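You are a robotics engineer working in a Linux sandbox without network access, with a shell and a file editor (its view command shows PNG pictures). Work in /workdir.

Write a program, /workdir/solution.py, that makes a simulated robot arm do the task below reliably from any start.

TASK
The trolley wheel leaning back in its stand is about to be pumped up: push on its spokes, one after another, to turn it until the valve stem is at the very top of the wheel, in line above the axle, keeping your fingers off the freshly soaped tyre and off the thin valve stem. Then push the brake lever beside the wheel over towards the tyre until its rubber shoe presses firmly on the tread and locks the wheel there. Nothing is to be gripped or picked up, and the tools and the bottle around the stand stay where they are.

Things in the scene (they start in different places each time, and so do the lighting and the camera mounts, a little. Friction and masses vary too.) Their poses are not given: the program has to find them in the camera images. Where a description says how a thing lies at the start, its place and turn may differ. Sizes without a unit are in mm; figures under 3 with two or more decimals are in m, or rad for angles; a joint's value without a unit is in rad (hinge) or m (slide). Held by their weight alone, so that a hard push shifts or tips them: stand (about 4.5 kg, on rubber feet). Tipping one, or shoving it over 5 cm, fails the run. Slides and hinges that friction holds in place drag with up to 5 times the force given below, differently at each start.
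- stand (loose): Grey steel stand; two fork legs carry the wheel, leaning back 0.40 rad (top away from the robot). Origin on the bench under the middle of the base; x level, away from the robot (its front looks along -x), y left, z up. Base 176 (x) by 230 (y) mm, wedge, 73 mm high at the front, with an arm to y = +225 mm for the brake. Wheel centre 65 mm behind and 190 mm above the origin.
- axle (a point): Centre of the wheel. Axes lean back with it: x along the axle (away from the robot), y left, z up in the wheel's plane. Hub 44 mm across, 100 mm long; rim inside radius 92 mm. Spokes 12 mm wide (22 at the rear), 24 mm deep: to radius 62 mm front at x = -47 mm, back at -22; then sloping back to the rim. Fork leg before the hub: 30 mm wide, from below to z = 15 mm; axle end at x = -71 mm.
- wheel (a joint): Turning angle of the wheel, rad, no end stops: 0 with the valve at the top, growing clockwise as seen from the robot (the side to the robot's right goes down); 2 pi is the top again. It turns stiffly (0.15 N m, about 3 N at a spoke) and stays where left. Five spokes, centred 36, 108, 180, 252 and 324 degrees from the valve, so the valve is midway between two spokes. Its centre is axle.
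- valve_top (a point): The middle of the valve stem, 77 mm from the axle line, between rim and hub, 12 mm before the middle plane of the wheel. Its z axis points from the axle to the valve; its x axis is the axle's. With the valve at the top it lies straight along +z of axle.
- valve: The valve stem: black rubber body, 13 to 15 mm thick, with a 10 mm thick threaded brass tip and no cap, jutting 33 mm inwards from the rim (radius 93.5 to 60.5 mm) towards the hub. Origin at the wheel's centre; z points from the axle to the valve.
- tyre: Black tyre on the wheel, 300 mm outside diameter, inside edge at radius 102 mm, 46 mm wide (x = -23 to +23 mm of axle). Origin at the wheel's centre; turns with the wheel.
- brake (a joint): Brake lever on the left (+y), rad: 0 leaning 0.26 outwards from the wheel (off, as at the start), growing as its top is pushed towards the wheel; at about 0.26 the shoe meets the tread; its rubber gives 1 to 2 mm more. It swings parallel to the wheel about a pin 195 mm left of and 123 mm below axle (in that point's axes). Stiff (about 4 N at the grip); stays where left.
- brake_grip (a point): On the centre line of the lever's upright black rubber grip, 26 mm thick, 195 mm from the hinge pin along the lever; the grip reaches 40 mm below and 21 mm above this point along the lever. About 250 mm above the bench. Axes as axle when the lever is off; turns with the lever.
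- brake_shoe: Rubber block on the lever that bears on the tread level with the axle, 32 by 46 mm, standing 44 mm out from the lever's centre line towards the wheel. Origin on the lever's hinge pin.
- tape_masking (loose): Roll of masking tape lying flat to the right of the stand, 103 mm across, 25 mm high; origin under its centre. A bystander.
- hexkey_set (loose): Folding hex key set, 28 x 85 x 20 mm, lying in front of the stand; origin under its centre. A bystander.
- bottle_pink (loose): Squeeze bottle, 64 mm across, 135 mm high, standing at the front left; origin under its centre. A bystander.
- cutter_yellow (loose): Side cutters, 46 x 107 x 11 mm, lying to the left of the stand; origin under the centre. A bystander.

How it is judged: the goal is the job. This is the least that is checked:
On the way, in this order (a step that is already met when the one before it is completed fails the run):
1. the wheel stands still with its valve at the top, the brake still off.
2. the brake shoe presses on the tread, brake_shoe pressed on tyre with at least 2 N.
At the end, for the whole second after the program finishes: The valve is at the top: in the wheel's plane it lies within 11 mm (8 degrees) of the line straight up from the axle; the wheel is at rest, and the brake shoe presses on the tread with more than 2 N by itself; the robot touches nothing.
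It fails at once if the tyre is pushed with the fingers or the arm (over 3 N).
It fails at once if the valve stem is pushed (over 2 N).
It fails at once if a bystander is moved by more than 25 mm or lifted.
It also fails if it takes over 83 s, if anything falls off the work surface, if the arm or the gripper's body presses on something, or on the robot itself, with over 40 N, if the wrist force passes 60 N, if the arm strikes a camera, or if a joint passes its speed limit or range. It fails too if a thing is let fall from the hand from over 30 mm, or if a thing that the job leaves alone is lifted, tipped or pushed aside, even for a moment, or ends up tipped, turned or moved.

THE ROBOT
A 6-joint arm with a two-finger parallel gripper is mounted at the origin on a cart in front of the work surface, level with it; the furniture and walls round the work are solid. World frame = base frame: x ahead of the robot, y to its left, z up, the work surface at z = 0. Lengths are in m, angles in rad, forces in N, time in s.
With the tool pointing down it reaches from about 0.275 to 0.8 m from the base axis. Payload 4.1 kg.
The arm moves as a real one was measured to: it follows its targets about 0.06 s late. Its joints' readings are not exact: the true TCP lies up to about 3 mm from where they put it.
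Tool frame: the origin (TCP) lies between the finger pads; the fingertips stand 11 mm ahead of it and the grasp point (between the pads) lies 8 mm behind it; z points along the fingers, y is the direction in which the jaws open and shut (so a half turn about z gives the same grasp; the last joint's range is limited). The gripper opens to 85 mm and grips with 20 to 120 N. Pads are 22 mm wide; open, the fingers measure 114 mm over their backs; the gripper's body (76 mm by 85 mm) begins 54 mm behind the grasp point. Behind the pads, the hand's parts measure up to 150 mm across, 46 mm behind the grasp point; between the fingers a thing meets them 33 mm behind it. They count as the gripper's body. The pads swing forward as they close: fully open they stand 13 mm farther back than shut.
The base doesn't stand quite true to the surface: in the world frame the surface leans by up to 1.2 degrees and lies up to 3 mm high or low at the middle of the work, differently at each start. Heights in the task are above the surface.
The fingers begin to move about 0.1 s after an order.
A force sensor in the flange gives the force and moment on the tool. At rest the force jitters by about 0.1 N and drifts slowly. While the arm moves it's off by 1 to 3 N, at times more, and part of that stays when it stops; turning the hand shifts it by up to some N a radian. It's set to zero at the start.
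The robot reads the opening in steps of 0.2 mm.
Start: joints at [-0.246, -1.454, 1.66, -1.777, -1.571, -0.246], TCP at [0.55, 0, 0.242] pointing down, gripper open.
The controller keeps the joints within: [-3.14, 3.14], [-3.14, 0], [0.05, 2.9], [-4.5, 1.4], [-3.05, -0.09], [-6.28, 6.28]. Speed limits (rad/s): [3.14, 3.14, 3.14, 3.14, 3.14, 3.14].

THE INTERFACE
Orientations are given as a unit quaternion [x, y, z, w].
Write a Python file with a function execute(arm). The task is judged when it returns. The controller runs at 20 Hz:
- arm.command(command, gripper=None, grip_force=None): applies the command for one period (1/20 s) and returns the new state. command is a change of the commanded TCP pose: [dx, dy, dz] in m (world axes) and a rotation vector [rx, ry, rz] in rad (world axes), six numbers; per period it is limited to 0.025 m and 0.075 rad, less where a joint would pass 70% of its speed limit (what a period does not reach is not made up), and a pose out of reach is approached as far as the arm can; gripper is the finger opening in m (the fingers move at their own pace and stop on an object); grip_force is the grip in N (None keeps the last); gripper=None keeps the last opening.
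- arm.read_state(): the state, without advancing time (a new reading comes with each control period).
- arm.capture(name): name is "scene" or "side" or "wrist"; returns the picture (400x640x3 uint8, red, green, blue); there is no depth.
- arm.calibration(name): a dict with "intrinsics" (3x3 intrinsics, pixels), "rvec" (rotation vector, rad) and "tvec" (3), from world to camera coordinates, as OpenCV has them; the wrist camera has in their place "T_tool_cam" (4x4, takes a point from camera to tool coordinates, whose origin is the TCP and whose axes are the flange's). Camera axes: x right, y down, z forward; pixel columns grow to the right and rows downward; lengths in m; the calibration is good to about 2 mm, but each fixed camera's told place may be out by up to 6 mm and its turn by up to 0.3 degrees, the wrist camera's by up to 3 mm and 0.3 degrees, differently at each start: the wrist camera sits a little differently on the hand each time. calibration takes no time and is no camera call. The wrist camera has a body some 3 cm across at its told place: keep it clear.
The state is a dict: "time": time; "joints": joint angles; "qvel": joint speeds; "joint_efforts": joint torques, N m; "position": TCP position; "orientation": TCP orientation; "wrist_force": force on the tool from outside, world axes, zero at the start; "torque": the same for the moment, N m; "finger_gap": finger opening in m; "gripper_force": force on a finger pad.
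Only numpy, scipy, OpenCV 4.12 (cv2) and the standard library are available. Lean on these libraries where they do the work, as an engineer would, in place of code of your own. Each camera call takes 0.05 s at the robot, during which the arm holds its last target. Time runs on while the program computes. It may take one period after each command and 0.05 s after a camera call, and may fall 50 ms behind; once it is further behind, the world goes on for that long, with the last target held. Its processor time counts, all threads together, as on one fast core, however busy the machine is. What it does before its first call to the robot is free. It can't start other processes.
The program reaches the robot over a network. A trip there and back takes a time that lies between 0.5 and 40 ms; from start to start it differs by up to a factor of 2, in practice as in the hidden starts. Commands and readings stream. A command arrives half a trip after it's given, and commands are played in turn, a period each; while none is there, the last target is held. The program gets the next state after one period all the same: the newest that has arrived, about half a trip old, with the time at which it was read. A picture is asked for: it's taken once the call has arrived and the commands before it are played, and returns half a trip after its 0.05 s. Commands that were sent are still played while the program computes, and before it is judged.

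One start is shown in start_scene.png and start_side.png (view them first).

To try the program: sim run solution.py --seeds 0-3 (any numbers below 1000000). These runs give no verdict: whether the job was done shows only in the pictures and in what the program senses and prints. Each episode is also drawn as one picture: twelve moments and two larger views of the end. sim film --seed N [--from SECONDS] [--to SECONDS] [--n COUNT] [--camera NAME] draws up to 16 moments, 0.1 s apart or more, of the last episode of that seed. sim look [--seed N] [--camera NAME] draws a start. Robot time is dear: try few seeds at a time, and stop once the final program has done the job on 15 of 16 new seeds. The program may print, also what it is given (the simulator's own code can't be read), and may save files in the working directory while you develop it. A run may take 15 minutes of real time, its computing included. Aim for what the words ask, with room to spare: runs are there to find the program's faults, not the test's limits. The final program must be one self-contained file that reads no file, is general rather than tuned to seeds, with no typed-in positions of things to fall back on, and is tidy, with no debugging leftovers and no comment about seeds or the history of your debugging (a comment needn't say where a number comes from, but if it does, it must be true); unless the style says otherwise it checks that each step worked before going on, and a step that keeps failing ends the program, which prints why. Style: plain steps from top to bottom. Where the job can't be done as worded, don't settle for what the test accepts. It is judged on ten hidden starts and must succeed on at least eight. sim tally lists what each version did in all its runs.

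View /workdir/start_scene.png

View /workdir/start_side.png

```bash
cd /workdir; ls -la; sim --help; sim run --help; sim look --help; sim film --help; nproc; python3 -V
```

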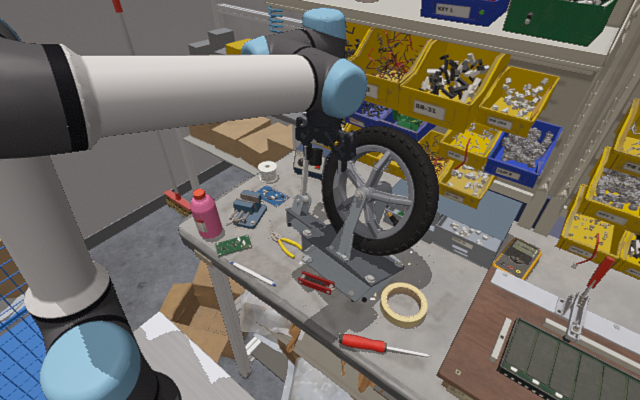

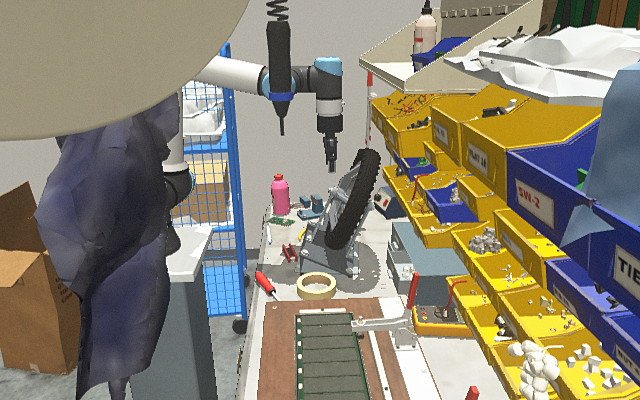

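```text
total 916
drwxr-xr-x  3 agent agent   4096 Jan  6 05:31 .
drwxr-xr-x 23 root  root    4096 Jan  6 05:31 ..
drwxr-xr-x  2 agent agent   4096 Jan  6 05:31 pics
-rw-r--r--  1 agent agent 426038 Jan  1  1970 start_scene.png
-rw-r--r--  1 agent agent 494545 Jan  1  1970 start_side.png
usage: sim [-h] {run,look,film,tally} ...

positional arguments:
  {run,look,film,tally}

options:
  -h, --help            show this help message and exit
usage: sim run [-h] [--seeds SEEDS] [--film] program

positional arguments:
  program

options:
  -h, --help     show this help message and exit
  --seeds SEEDS
  --film
usage: sim look [-h] [--seed SEED] [--camera CAMERA]

options:
  -h, --help       show this help message and exit
  --seed SEED
  --camera CAMERA
usage: sim film [-h] [--seed SEED] [--from START] [--to STOP] [--n N]
                [--camera CAMERA]

options:
  -h, --help       show this help message and exit
  --seed SEED
  --from START
  --to STOP
  --n N
  --camera CAMERA
4
Python 3.13.15
```

```bash
cd /workdir; for s in 0 1 2; do sim look --seed $s; done; sim look --seed 0 --camera wrist; ls pics; python3 -c "import cv2,scipy;print(cv2.__version__,scipy.__version__)"; pip list 2>/dev/null
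```

```text
picture: /workdir/pics/look_1.png
picture: /workdir/pics/look_2.png
picture: /workdir/pics/look_3.png
picture: /workdir/pics/look_4.png
look_1.png
look_2.png
look_3.png
look_4.png
4.12.0 1.16.1
```

View /workdir/pics/look_1.png

View /workdir/pics/look_2.png

View /workdir/pics/look_3.png

View /workdir/pics/look_4.png

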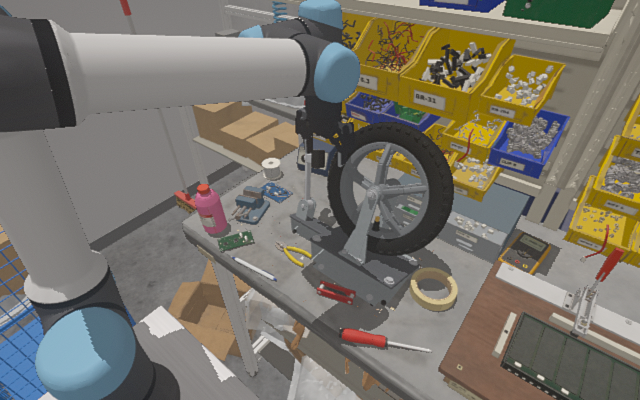

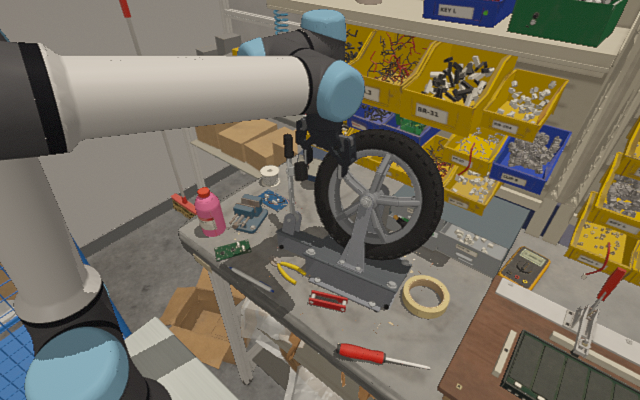

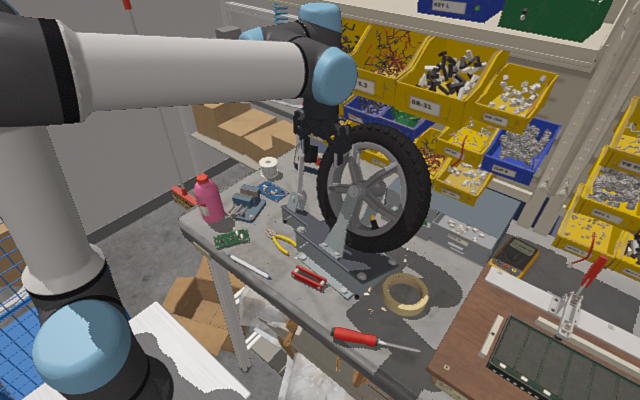

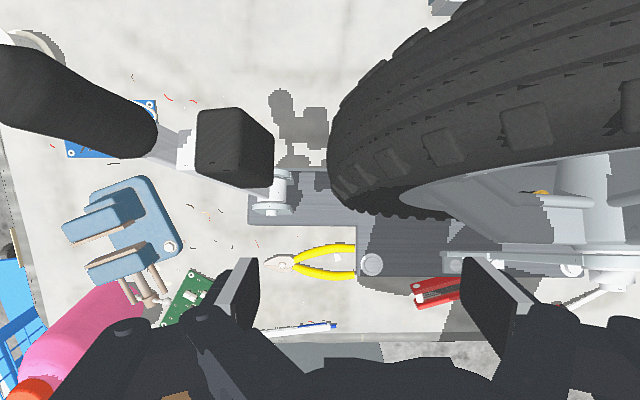

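```bash
cd /workdir; mkdir -p dev data; cat > dev/probe0.py <<'E'
import numpy as np, cv2
def execute(arm):
    np.set_printoptions(precision=4,suppress=True)
    print(arm.read_state())
    for n in ("scene","side","wrist"):
        print(n,arm.calibration(n))
E
sim run dev/probe0.py --seeds 0
```

```text
seed 0: ran (1.3 s)
  peaks (forces smoothed over 0.04 s; joint_speed as a share of its limit): {'wrist_N': 0.02, 'joint_speed': 0.0}
  printed:
    {'time': 0.0, 'joints': array([-0.2461, -1.4535,  1.66  , -1.7773, -1.5708, -0.2461]), 'qvel': array([ 0.0002, -0.0002, -0.0009,  0.0001, -0.0015,  0.    ]), 'joint_efforts': array([ -0.3362, -27.9793, -22.7048,  -2.5476,  -0.0288,   0.0085]), 'position': array([0.55  , 0.    , 0.2423]), 'orientation': array([ 1.,  0., -0., -0.]), 'wrist_force': array([0., 0., 0.]), 'torque': array([-0.    , -0.0006,  0.0004]), 'gripper_force': 0.0, 'finger_gap': 0.08544}
    scene {'intrinsics': array([[358.4127,   0.    , 318.6581],
           [  0.    , 358.4127, 200.4386],
           [  0.    ,   0.    ,   1.    ]]), 'rvec': array([ 2.0595, -1.0117,  0.4339]), 'tvec': array([-0.3247,  0.3768,  0.6477])}
    side {'intrinsics': array([[447.7653,   0.    , 315.4145],
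           [  0.    , 447.7653, 193.271 ],
           [  0.    ,   0.    ,   1.    ]]), 'rvec': array([ 1.9061, -0.0679,  0.0154]), 'tvec': array([-0.5092,  0.1738,  1.3621])}
    wrist {'intrinsics': array([[335.5659,   0.    , 324.637 ],
           [  0.    , 335.5659, 200.4158],
           [  0.    ,   0.    ,   1.    ]]), 'T_tool_cam': array([[-0.0014, -0.9641, -0.2656,  0.068 ],
           [ 1.    , -0.0012, -0.001 , -0.0145],
           [ 0.0006, -0.2656,  0.9641, -0.1323],
           [ 0.    ,  0.    ,  0.    ,  1.    ]])}
1 run
```

```bash
cd /workdir; cat > dev/kin.py <<'E'
import numpy as np
from scipy.spatial.transform import Rotation as R
from scipy.optimize import least_squares
d=[.1625,0,0,.1333,.0997,.0996];a=[0,-.425,-.3922,0,0,0];al=[np.pi/2,0,0,np.pi/2,-np.pi/2,0]
def frames(q):
    T=np.diag([-1.,-1,1,1]);out=[]
    for i in range(6):
        c,s=np.cos(q[i]),np.sin(q[i]);ca,sa=np.cos(al[i]),np.sin(al[i])
        T=T@np.array([[c,-s*ca,s*sa,a[i]*c],[s,c*ca,-c*sa,a[i]*s],[0,sa,ca,d[i]],[0,0,0,1]]);out.append(T)
    return out
q0=np.array([-0.2461, -1.4535,  1.66  , -1.7773, -1.5708, -0.2461])
T0=np.diag([1.,-1,-1,1]);T0[:3,3]=[.55,0,.2423]
TOOL=np.linalg.inv(frames(q0)[-1])@T0
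def fk(q): return frames(q)[-1]@TOOL
def ik(p,Rm,q=q0):
    f=lambda q:np.r_[fk(q)[:3,3]-p,R.from_matrix(fk(q)[:3,:3]@Rm.T).as_rotvec()*.2]
    return least_squares(f,q).x
if __name__=="__main__":
    np.set_printoptions(precision=3,suppress=True)
    print(TOOL)
    Rc=R.from_rotvec([ 2.0595, -1.0117,  0.4339]).as_matrix();t=np.array([-0.3247,  0.3768,  0.6477]);C=-Rc.T@t;print(C)
    for uv in [(373,194),(368,201),(358,188)]:
        r=Rc.T@np.array([(uv[0]-318.66)/358.4,(uv[1]-200.4)/358.4,1]);print(C+r*(.218-C[2])/r[2])
    for p,pitch in [((.5,0,.3),.4),((.49,0,.205),.4),((.45,0,.3),.6),((.45,0,.26),.5),((.62,0,.25),.4),((.45,.1,.26),.4),((.45,-.1,.26),.4)]:
        Rm=R.from_euler('y',pitch).as_matrix()@np.array([[0,0,1],[0,-1,0],[1,0,0]])
        q=ik(np.array(p),Rm);print(p,pitch,q,[f[:3,3] for f in frames(q)[1:5]])
E
python3 dev/kin.py
```

```text
[[-0.     1.    -0.    -0.001]
 [-1.    -0.     0.    -0.   ]
 [ 0.     0.     1.     0.162]
 [ 0.     0.     0.     1.   ]]
[ 0.014 -0.436  0.69 ]
[ 0.537 -0.143  0.218]
[ 0.512 -0.147  0.218]
[ 0.536 -0.106  0.218]
(0.5, 0, 0.3) 0.4 [-0.544 -1.85   2.571 -3.403 -1.074 -0.231] [array([-0.1  ,  0.061,  0.571]), array([ 0.152, -0.092,  0.312]), array([0.221, 0.022, 0.312]), array([ 0.259, -0.001,  0.402])]
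(0.49, 0, 0.205) 0.4 [-0.568 -1.496  2.719 -3.9   -1.052 -0.244] [array([ 0.027, -0.017,  0.586]), array([ 0.139, -0.089,  0.218]), array([0.211, 0.023, 0.218]), array([ 0.249, -0.001,  0.307])]
(0.45, 0, 0.3) 0.6 [-0.61  -2.161  2.538 -2.824 -1.079 -0.376] [array([-0.194,  0.135,  0.516]), array([ 0.105, -0.073,  0.371]), array([0.181, 0.036, 0.371]), array([ 0.234, -0.001,  0.448])]
(0.45, 0, 0.26) 0.5 [-0.654 -2.043  2.695 -3.19  -1.008 -0.352] [array([-0.153,  0.118,  0.541]), array([ 0.094, -0.072,  0.303]), array([0.175, 0.034, 0.303]), array([ 0.22 , -0.001,  0.385])]
(0.62, 0, 0.25) 0.4 [-0.361 -1.371  2.318 -3.664 -1.239 -0.146] [array([ 0.079, -0.03 ,  0.579]), array([ 0.293, -0.111,  0.261]), array([0.34 , 0.014, 0.261]), array([ 0.379, -0.001,  0.352])]
(0.45, 0.1, 0.26) 0.4 [-0.17  -1.796  2.694 -3.634 -1.414 -0.067] [array([-0.094,  0.016,  0.577]), array([ 0.147, -0.025,  0.27 ]), array([0.17 , 0.106, 0.27 ]), array([0.209, 0.099, 0.362])]
(0.45, -0.1, 0.26) 0.4 [-1.062 -1.959  2.716 -3.184 -0.636 -0.61 ] [array([-0.078,  0.141,  0.556]), array([ 0.06 , -0.108,  0.286]), array([ 0.177, -0.044,  0.286]), array([ 0.209, -0.101,  0.362])]
```

```bash
cd /workdir; cat > dev/probe1.py <<'E'
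import numpy as np, cv2, pickle, os, time
from scipy.spatial.transform import Rotation as R
def execute(arm):
    np.set_printoptions(precision=4,suppress=True)
    s=arm.read_state(); cur=[s['position'].copy(),R.from_quat(s['orientation'])]
    def go(p,r,g=None,v=.25,w=1.2):
        dp=p-cur[0]; dr=(r*cur[1].inv()).as_rotvec()
        n=int(max(np.linalg.norm(dp)/v,np.linalg.norm(dr)/w,.3)*20*1.25)+1
        u=np.minimum(1,np.minimum(np.arange(n)+.5,n-.5-np.arange(n))/(.2*n));u/=u.sum()
        for k in u: s=arm.command(np.r_[dp*k,dr*k],gripper=g)
        cur[:]=[p,r]
    shots=[]
    def shot(names):
        for _ in range(6): s=arm.command(np.zeros(6))
        print(s['time'],s['position']-cur[0],(R.from_quat(s['orientation'])*cur[1].inv()).as_rotvec(),s['joints'],s['wrist_force'])
        for n in names: shots.append(dict(name=n,img=arm.capture(n),state=arm.read_state(),cal=arm.calibration(n)))
    shot(['scene','side','wrist'])
    go(np.array([.47,-.01,.33]),cur[1],0.0)
    def rot(yaw,pitch,roll): return R.from_euler('ZYX',[yaw,pitch,roll])*R.from_matrix([[0,0,1],[0,1,0],[-1,0,0]])
    go(np.array([.47,-.05,.35]),rot(0,1.0,np.pi/2))
    shot(['scene'])
    go(np.array([.47,-.12,.33]),rot(0,.6,0)); shot(['wrist','scene','side'])
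    go(np.array([.48,-.21,.32]),rot(.3,.6,0)); shot(['wrist'])
    go(np.array([.48,-.02,.32]),rot(-.3,.6,0)); shot(['wrist'])
    go(np.array([.48,.05,.32]),rot(0,.55,0)); shot(['wrist'])
    k=len([f for f in os.listdir('data') if f.startswith('p1_')])
    pickle.dump(shots,open('data/p1_%d_%d.pkl'%(k,int(shots[0]['cal']['tvec'][0]*-1e5)),'wb'))
E
sim run dev/probe1.py --seeds 0-1; ls data
```

```text
seed 0: ran (9.63 s)
  peaks (forces smoothed over 0.04 s; joint_speed as a share of its limit): {'wrist_N': 2.8, 'joint_speed': 0.58}
  printed:
    0.3 [0. 0. 0.] [-0. -0. -0.] [-0.2461 -1.4535  1.66   -1.7773 -1.5708 -0.2461] [-0.1186 -0.0091 -0.0707]
    3.125 [ 0. -0.  0.] [ 0. -0. -0.] [-0.5667 -1.9958  2.0647 -2.1363 -1.2765 -2.0623] [-5.1403 -3.9153 -3.4808]
    5.1833 [-0.  0.  0.] [ 0.  0. -0.] [-0.9404 -2.0638  2.387  -2.6051 -0.841  -3.8002] [ -1.5735 -10.6069  -1.0938]
    6.15 [ 0. -0. -0.] [ 0.0001  0.     -0.    ] [-1.1407 -1.8251  2.1491 -2.0821 -0.6123 -4.4847] [  0.4675 -10.5184  -1.2439]
    7.5167 [ 0.      0.0001 -0.    ] [0.0001 0.     0.0001] [-0.3458 -1.9798  2.4207 -2.982  -1.5329 -3.1675] [ -2.627  -11.3989  -0.997 ]
    8.275 [ 0. -0.  0.] [ 0.  0. -0.] [-0.3462 -2.013   2.4721 -3.0231 -1.2774 -3.3279] [ -1.0076 -11.0343  -0.8802]
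seed 1: ran (9.65 s)
  peaks (forces smoothed over 0.04 s; joint_speed as a share of its limit): {'wrist_N': 2.8, 'joint_speed': 0.58}
  printed:
    0.3 [-0.  0.  0.] [ 0. -0.  0.] [-0.2461 -1.4535  1.66   -1.7773 -1.5708 -0.2461] [-0.1734 -0.1309  0.0022]
    3.125 [ 0. -0.  0.] [ 0.  0. -0.] [-0.5667 -1.9958  2.0648 -2.1363 -1.2765 -2.0623] [-1.5506  6.0257  1.2932]
    5.1917 [-0. -0.  0.] [ 0.  0. -0.] [-0.9405 -2.0638  2.387  -2.6051 -0.841  -3.8002] [-5.8519  6.4931 -2.7845]
    6.1667 [-0.     -0.0001 -0.    ] [ 0.0001  0.     -0.0001] [-1.1408 -1.8251  2.1491 -2.0821 -0.6122 -4.4848] [-6.9924  5.2013 -3.2421]
    7.525 [0.     0.0001 0.    ] [-0.      0.      0.0001] [-0.3458 -1.9798  2.4207 -2.982  -1.5329 -3.1676] [-5.3463  7.2794 -3.1802]
    8.2833 [-0.  0.  0.] [0. 0. 0.] [-0.3462 -2.013   2.4722 -3.0231 -1.2773 -3.3279] [-5.7774  6.5516 -3.1205]
seed 0 drawn, picture: /workdir/pics/film_3_0.png
seed 1 drawn, picture: /workdir/pics/film_3_1.png
2 run
p1_0_32470.pkl
p1_1_33441.pkl
```

```bash
cd /workdir; cat > dev/sheet.py <<'E'
import pickle,sys,cv2,numpy as np
sh=pickle.load(open(sys.argv[1],'rb'));idx=[int(i) for i in sys.argv[2].split(',')]
ims=[sh[i]['img'][...,::-1] for i in idx]
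if len(ims)%2: ims.append(ims[0]*0)
cv2.imwrite(sys.argv[3],np.vstack([np.hstack(ims[i:i+2]) for i in range(0,len(ims),2)]))
E
python3 dev/sheet.py data/p1_0*.pkl 3,5,4,7,8,9 pics/a.png;python3 dev/sheet.py data/p1_1*.pkl 3,6,4,7,8,9 pics/b.png
```

View /workdir/pics/a.png

View /workdir/pics/b.png

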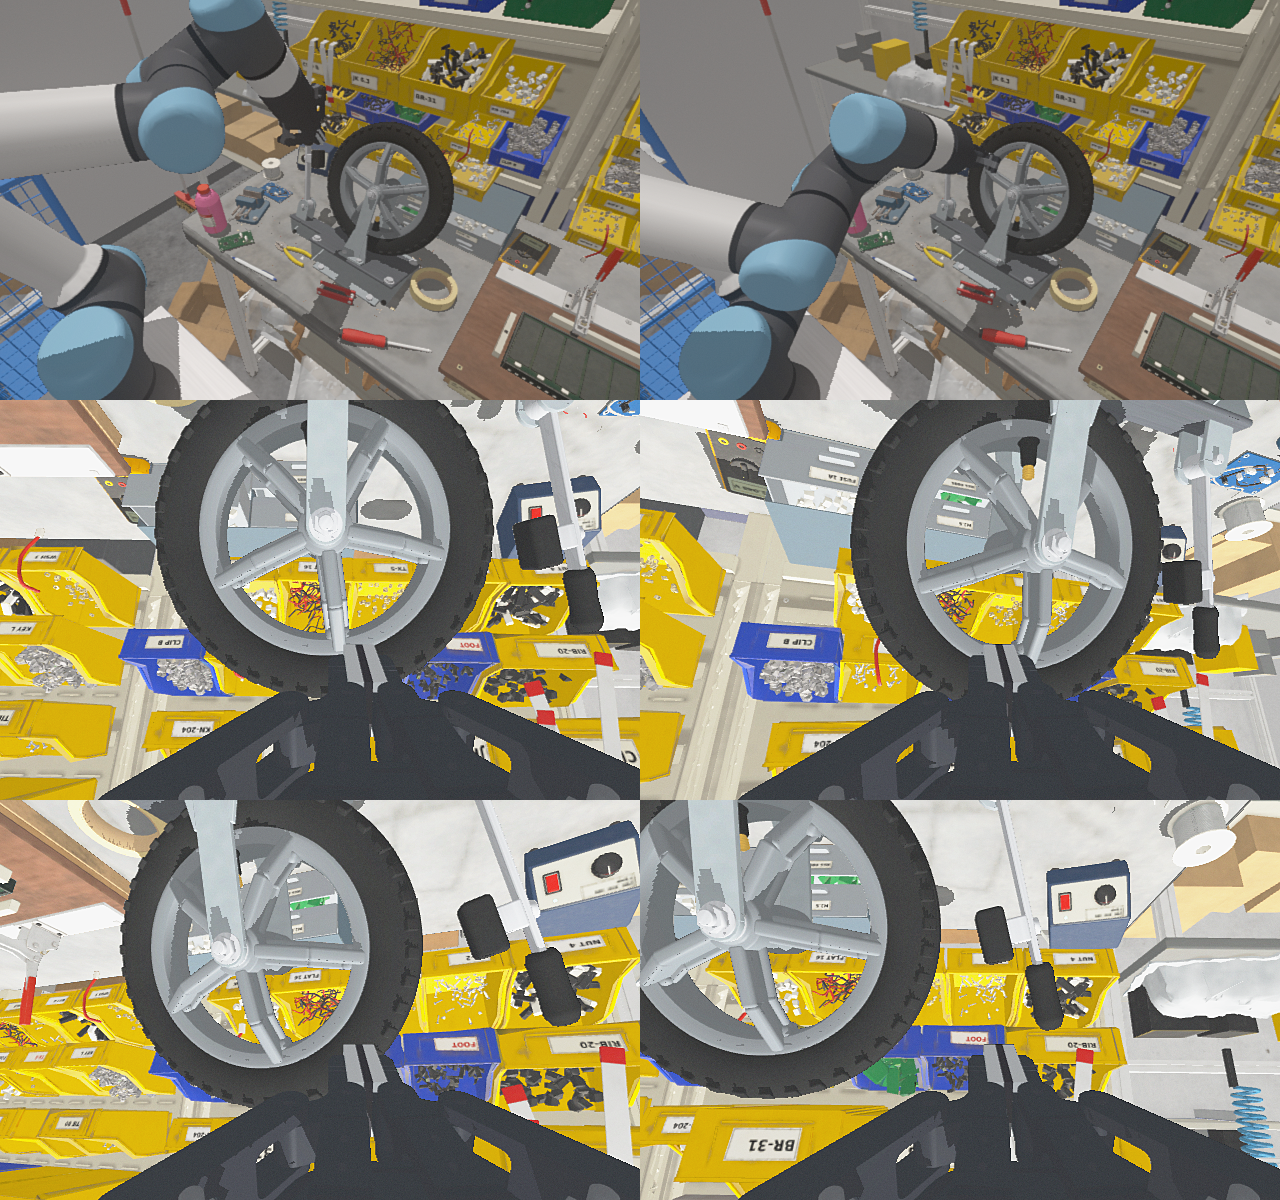

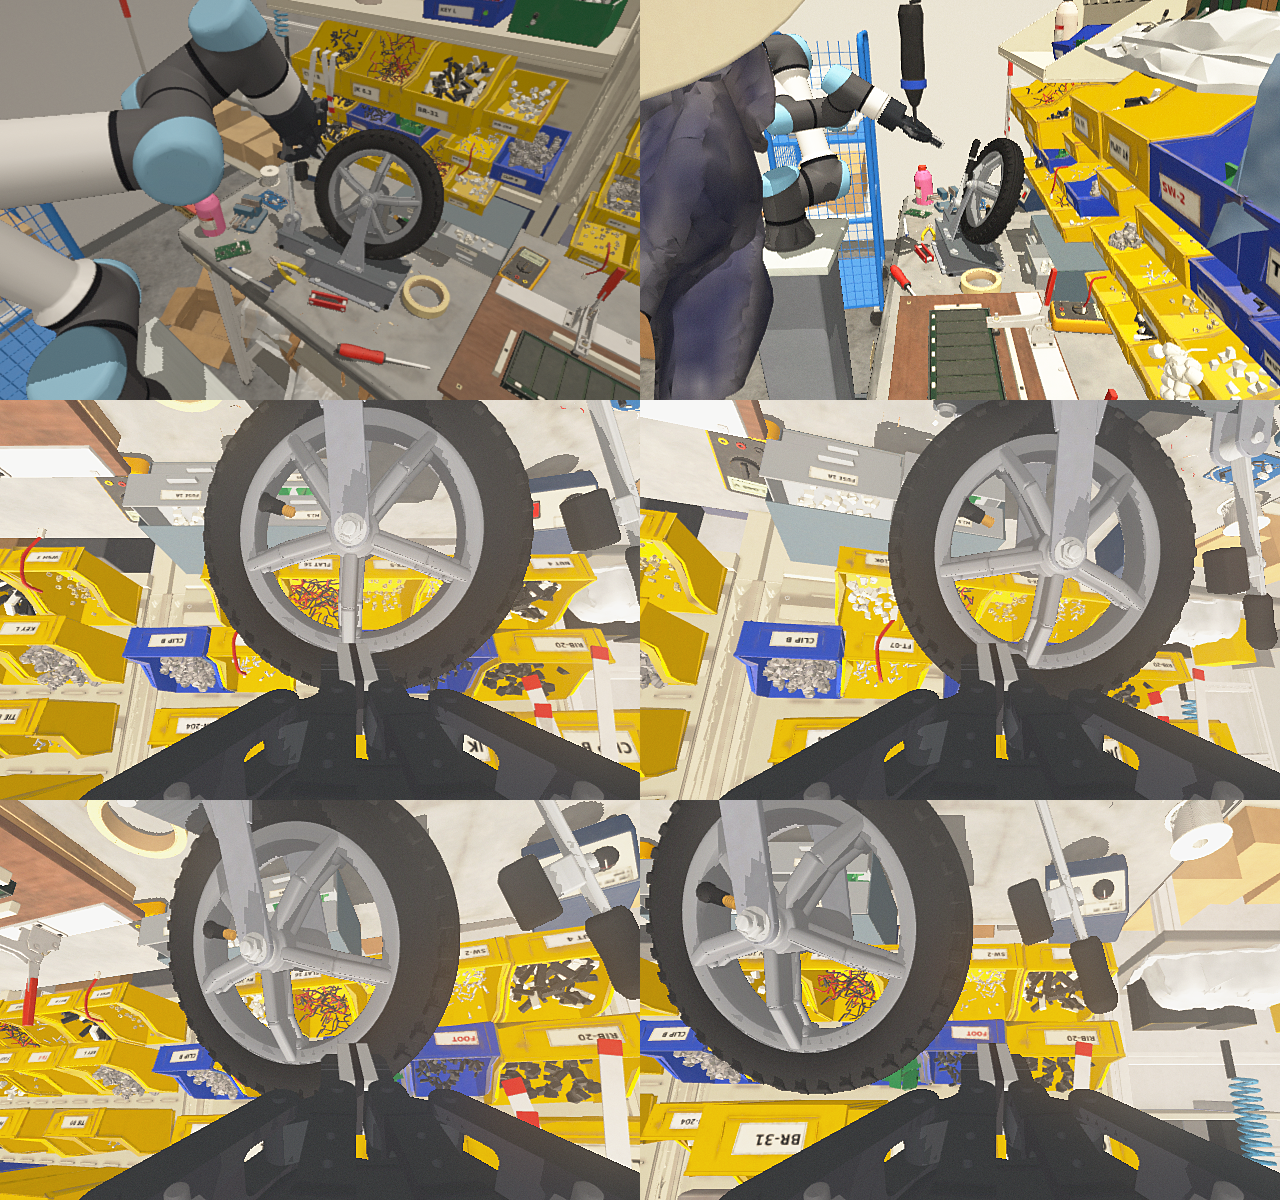

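```bash
cd /workdir; cat > dev/fit0.py <<'E'
import pickle,glob,cv2,numpy as np,time
from scipy.spatial.transform import Rotation as R
from scipy.optimize import least_squares
from scipy.ndimage import map_coordinates
np.set_printoptions(precision=4,suppress=True,linewidth=150)
class View:
    def __init__(s,sh):
        s.img=sh['img'];c=sh['cal'];s.K=c['intrinsics'];s.gray=cv2.cvtColor(s.img,cv2.COLOR_RGB2GRAY).astype(np.float32)
        if 'T_tool_cam' in c:
            Rt=R.from_quat(sh['state']['orientation']).as_matrix();T=c['T_tool_cam']
            s.R=Rt@T[:3,:3];s.C=sh['state']['position']+Rt@T[:3,3]
        else:
            s.R=R.from_rotvec(c['rvec']).as_matrix().T;s.C=-s.R@c['tvec']
    def proj(s,P):
        q=(P-s.C)@s.R@s.K.T;return q[...,:2]/q[...,2:]
    def samp(s,P,im=None):
        uv=s.proj(P);im=s.gray if im is None else im
        return cv2.remap(im,uv.reshape(-1,uv.shape[-2],2).astype(np.float32),None,cv2.INTER_LINEAR).reshape(uv.shape[:-1]+im.shape[2:])
    def rays(s,uv): return np.c_[uv,np.ones(len(uv))]@np.linalg.inv(s.K).T@s.R.T
def ax(p): return R.from_euler('ZY',p[3:5]).as_matrix()
def pol(x,r,a):
    x,r,a=np.broadcast_arrays(x,r,a);return np.stack([x,-r*np.sin(a),r*np.cos(a)],-1)
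def W(p,L): return p[:3]+L@ax(p).T
def coarse(v):
    a=np.linspace(0,2*np.pi,32,endpoint=False);best=[]
    g=np.stack(np.meshgrid(np.arange(.45,.8,.005),np.arange(-.35,.2,.005),[.19]),-1).reshape(-1,1,3)
    L=np.log(v.gray+10)
    for yaw in np.arange(-.5,.51,.125):
        p=np.array([0,0,0,yaw,.4])
        f=lambda r:v.samp(g+W(p,pol(-.02,r,a)),L)
        sc=np.clip(f(.096)-np.maximum(f(.111),f(.132)),-.5,.7).mean(1);i=sc.argmax();best.append((sc[i],*g[i,0],yaw,.4))
    return np.array(max(best))
def edges(v,p,win,x0):
    a=np.linspace(0,2*np.pi,120,endpoint=False);r=.102+np.arange(-win,win,.0004)
    pr=v.samp(W(p,pol(x0,r[None],a[:,None])),np.log(v.gray+10))
    from scipy.ndimage import gaussian_filter1d
    d=-gaussian_filter1d(pr,1.5,axis=1,order=1);i=d.argmax(1);ok=(d.max(1)>.06)&(i>2)&(i<len(r)-3)
    pr=v.samp(W(p,pol(x0,r[None],a[:,None])));d=-gaussian_filter1d(pr,1.5,axis=1,order=1)
    i=np.array([k-2+d[j,k-2:k+3].argmax() if ok[j] else 0 for j,k in enumerate(i)])
    uv=v.proj(W(p,pol(x0,r[i],a)));ok&=(uv[:,1]>3)&(uv[:,0]>3)&(uv[:,0]<636)
    return uv[ok]
def fit(vs,p,x0=-.02,free=False):
    p=np.r_[p[:5],.102]
    for win in (.012,.006,.003):
        E=[v.rays(edges(v,p,win,x0)) for v in vs]
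        def res(p):
            o=[]
            for v,d in zip(vs,E):
                A=ax(p);c=(v.C-p[:3])@A;dd=d@A;h=c+dd*((x0-c[0])/dd[:,:1]);o.append(np.hypot(h[:,1],h[:,2])-p[5])
            return np.r_[np.concatenate(o)*1e3,(p[4]-.4)*10,(p[5]-.102)*(1 if free else 1e6)]
        s=least_squares(res,p,loss='cauchy',f_scale=.5,x_scale=[.01,.01,.01,.1,.1,.01]);p=s.x
    return p,np.median(abs(s.fun)),len(s.fun)
if __name__=='__main__':
  rows=[]
  for f in sorted(glob.glob('data/p1_*')):
    sh=pickle.load(open(f,'rb'));V=[View(s) for s in sh]
    t=time.time();c=coarse(V[0]);print(c,time.time()-t,coarse(V[3]))
    ws=[V[i] for i in (4,7,8,9)]
    p,*r=fit(ws,c[1:]);print(p,r,fit(ws,p,free=True))
    for v in ws+[V[3]]: print('  ',fit([v],p))
    for v in ws[:2]:
        a=np.radians(np.arange(-180,180,.3))
        rr=np.arange(.11,.02,-.0004)
        x=np.interp(rr,[.062,.097],[-.041,-.02])
        rows.append(v.samp(W(p,pol(x[:,None],rr[:,None],a[None])),v.img))
  cv2.imwrite('pics/a.png',np.vstack(rows)[...,::-1])
E
python3 dev/fit0.py; python3 - <<'E'
import pickle,glob,cv2,numpy as np
o=[]
for f in sorted(glob.glob('/workdir/data/p1_*')):
    sh=pickle.load(open(f,'rb'))
    o.append(np.hstack([cv2.resize(sh[i]['img'][0:300,x:x+300,::-1],None,fx=2.4,fy=2.4,interpolation=cv2.INTER_CUBIC) for i,x in((4,190),(7,250))]))
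cv2.imwrite('/workdir/pics/b.png',np.vstack(o))
E
```

View /workdir/pics/a.png

View /workdir/pics/b.png

```text
[ 0.5386  0.595  -0.135   0.19    0.125   0.4   ] 0.6322751045227051 [ 0.5672  0.595  -0.135   0.19    0.125   0.4   ]
[ 0.5828 -0.1356  0.2018  0.0247  0.597   0.102 ] [np.float64(0.30917305668928113), 208] (array([ 0.4552, -0.1515,  0.0142,  0.381 ,  0.4001,  0.3045]), np.float64(0.032279046325495164), 6)
   (array([ 0.5827, -0.1355,  0.2026,  0.0201,  0.6368,  0.102 ]), np.float64(0.12984049664439834), 110)
   (array([ 0.5827, -0.1425,  0.2   , -0.0145,  0.394 ,  0.102 ]), np.float64(0.19468911227700503), 105)
   (array([ 0.5802, -0.1279,  0.1974, -0.0147,  0.4023,  0.102 ]), np.float64(0.15309094402264634), 115)
   (array([ 0.6136, -0.1404,  0.1926, -0.1376,  0.2562,  0.102 ]), np.float64(0.21586923975373817), 59)
   (array([ 0.5635, -0.1555,  0.2195, -0.0072,  0.4064,  0.102 ]), np.float64(0.20349399729574502), 99)
[ 0.6025  0.6    -0.11    0.19    0.375   0.4   ] 0.6484541893005371 [ 0.6471  0.605  -0.105   0.19    0.25    0.4   ]
[ 0.5981 -0.1116  0.1918  0.2592  0.4468  0.102 ] [np.float64(0.38149774466880726), 247] (array([ 0.5978, -0.1051,  0.1934, -0.0902,  0.3998,  0.0982]), np.float64(0.0632627335651198), 9)
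   (array([ 0.5893, -0.1065,  0.1962,  0.1767,  0.4114,  0.102 ]), np.float64(0.17146678578419672), 110)
   (array([ 0.5919, -0.114 ,  0.1973,  0.1809,  0.4121,  0.102 ]), np.float64(0.18524502220421818), 106)
   (array([ 0.5881, -0.0995,  0.1944,  0.1842,  0.416 ,  0.102 ]), np.float64(0.14721902065896464), 111)
   (array([ 0.5884, -0.0982,  0.194 ,  0.1858,  0.4181,  0.102 ]), np.float64(0.16888706379508678), 101)
   (array([ 0.5773, -0.1212,  0.2143,  0.1941,  0.4127,  0.102 ]), np.float64(0.21953659573504397), 116)
```

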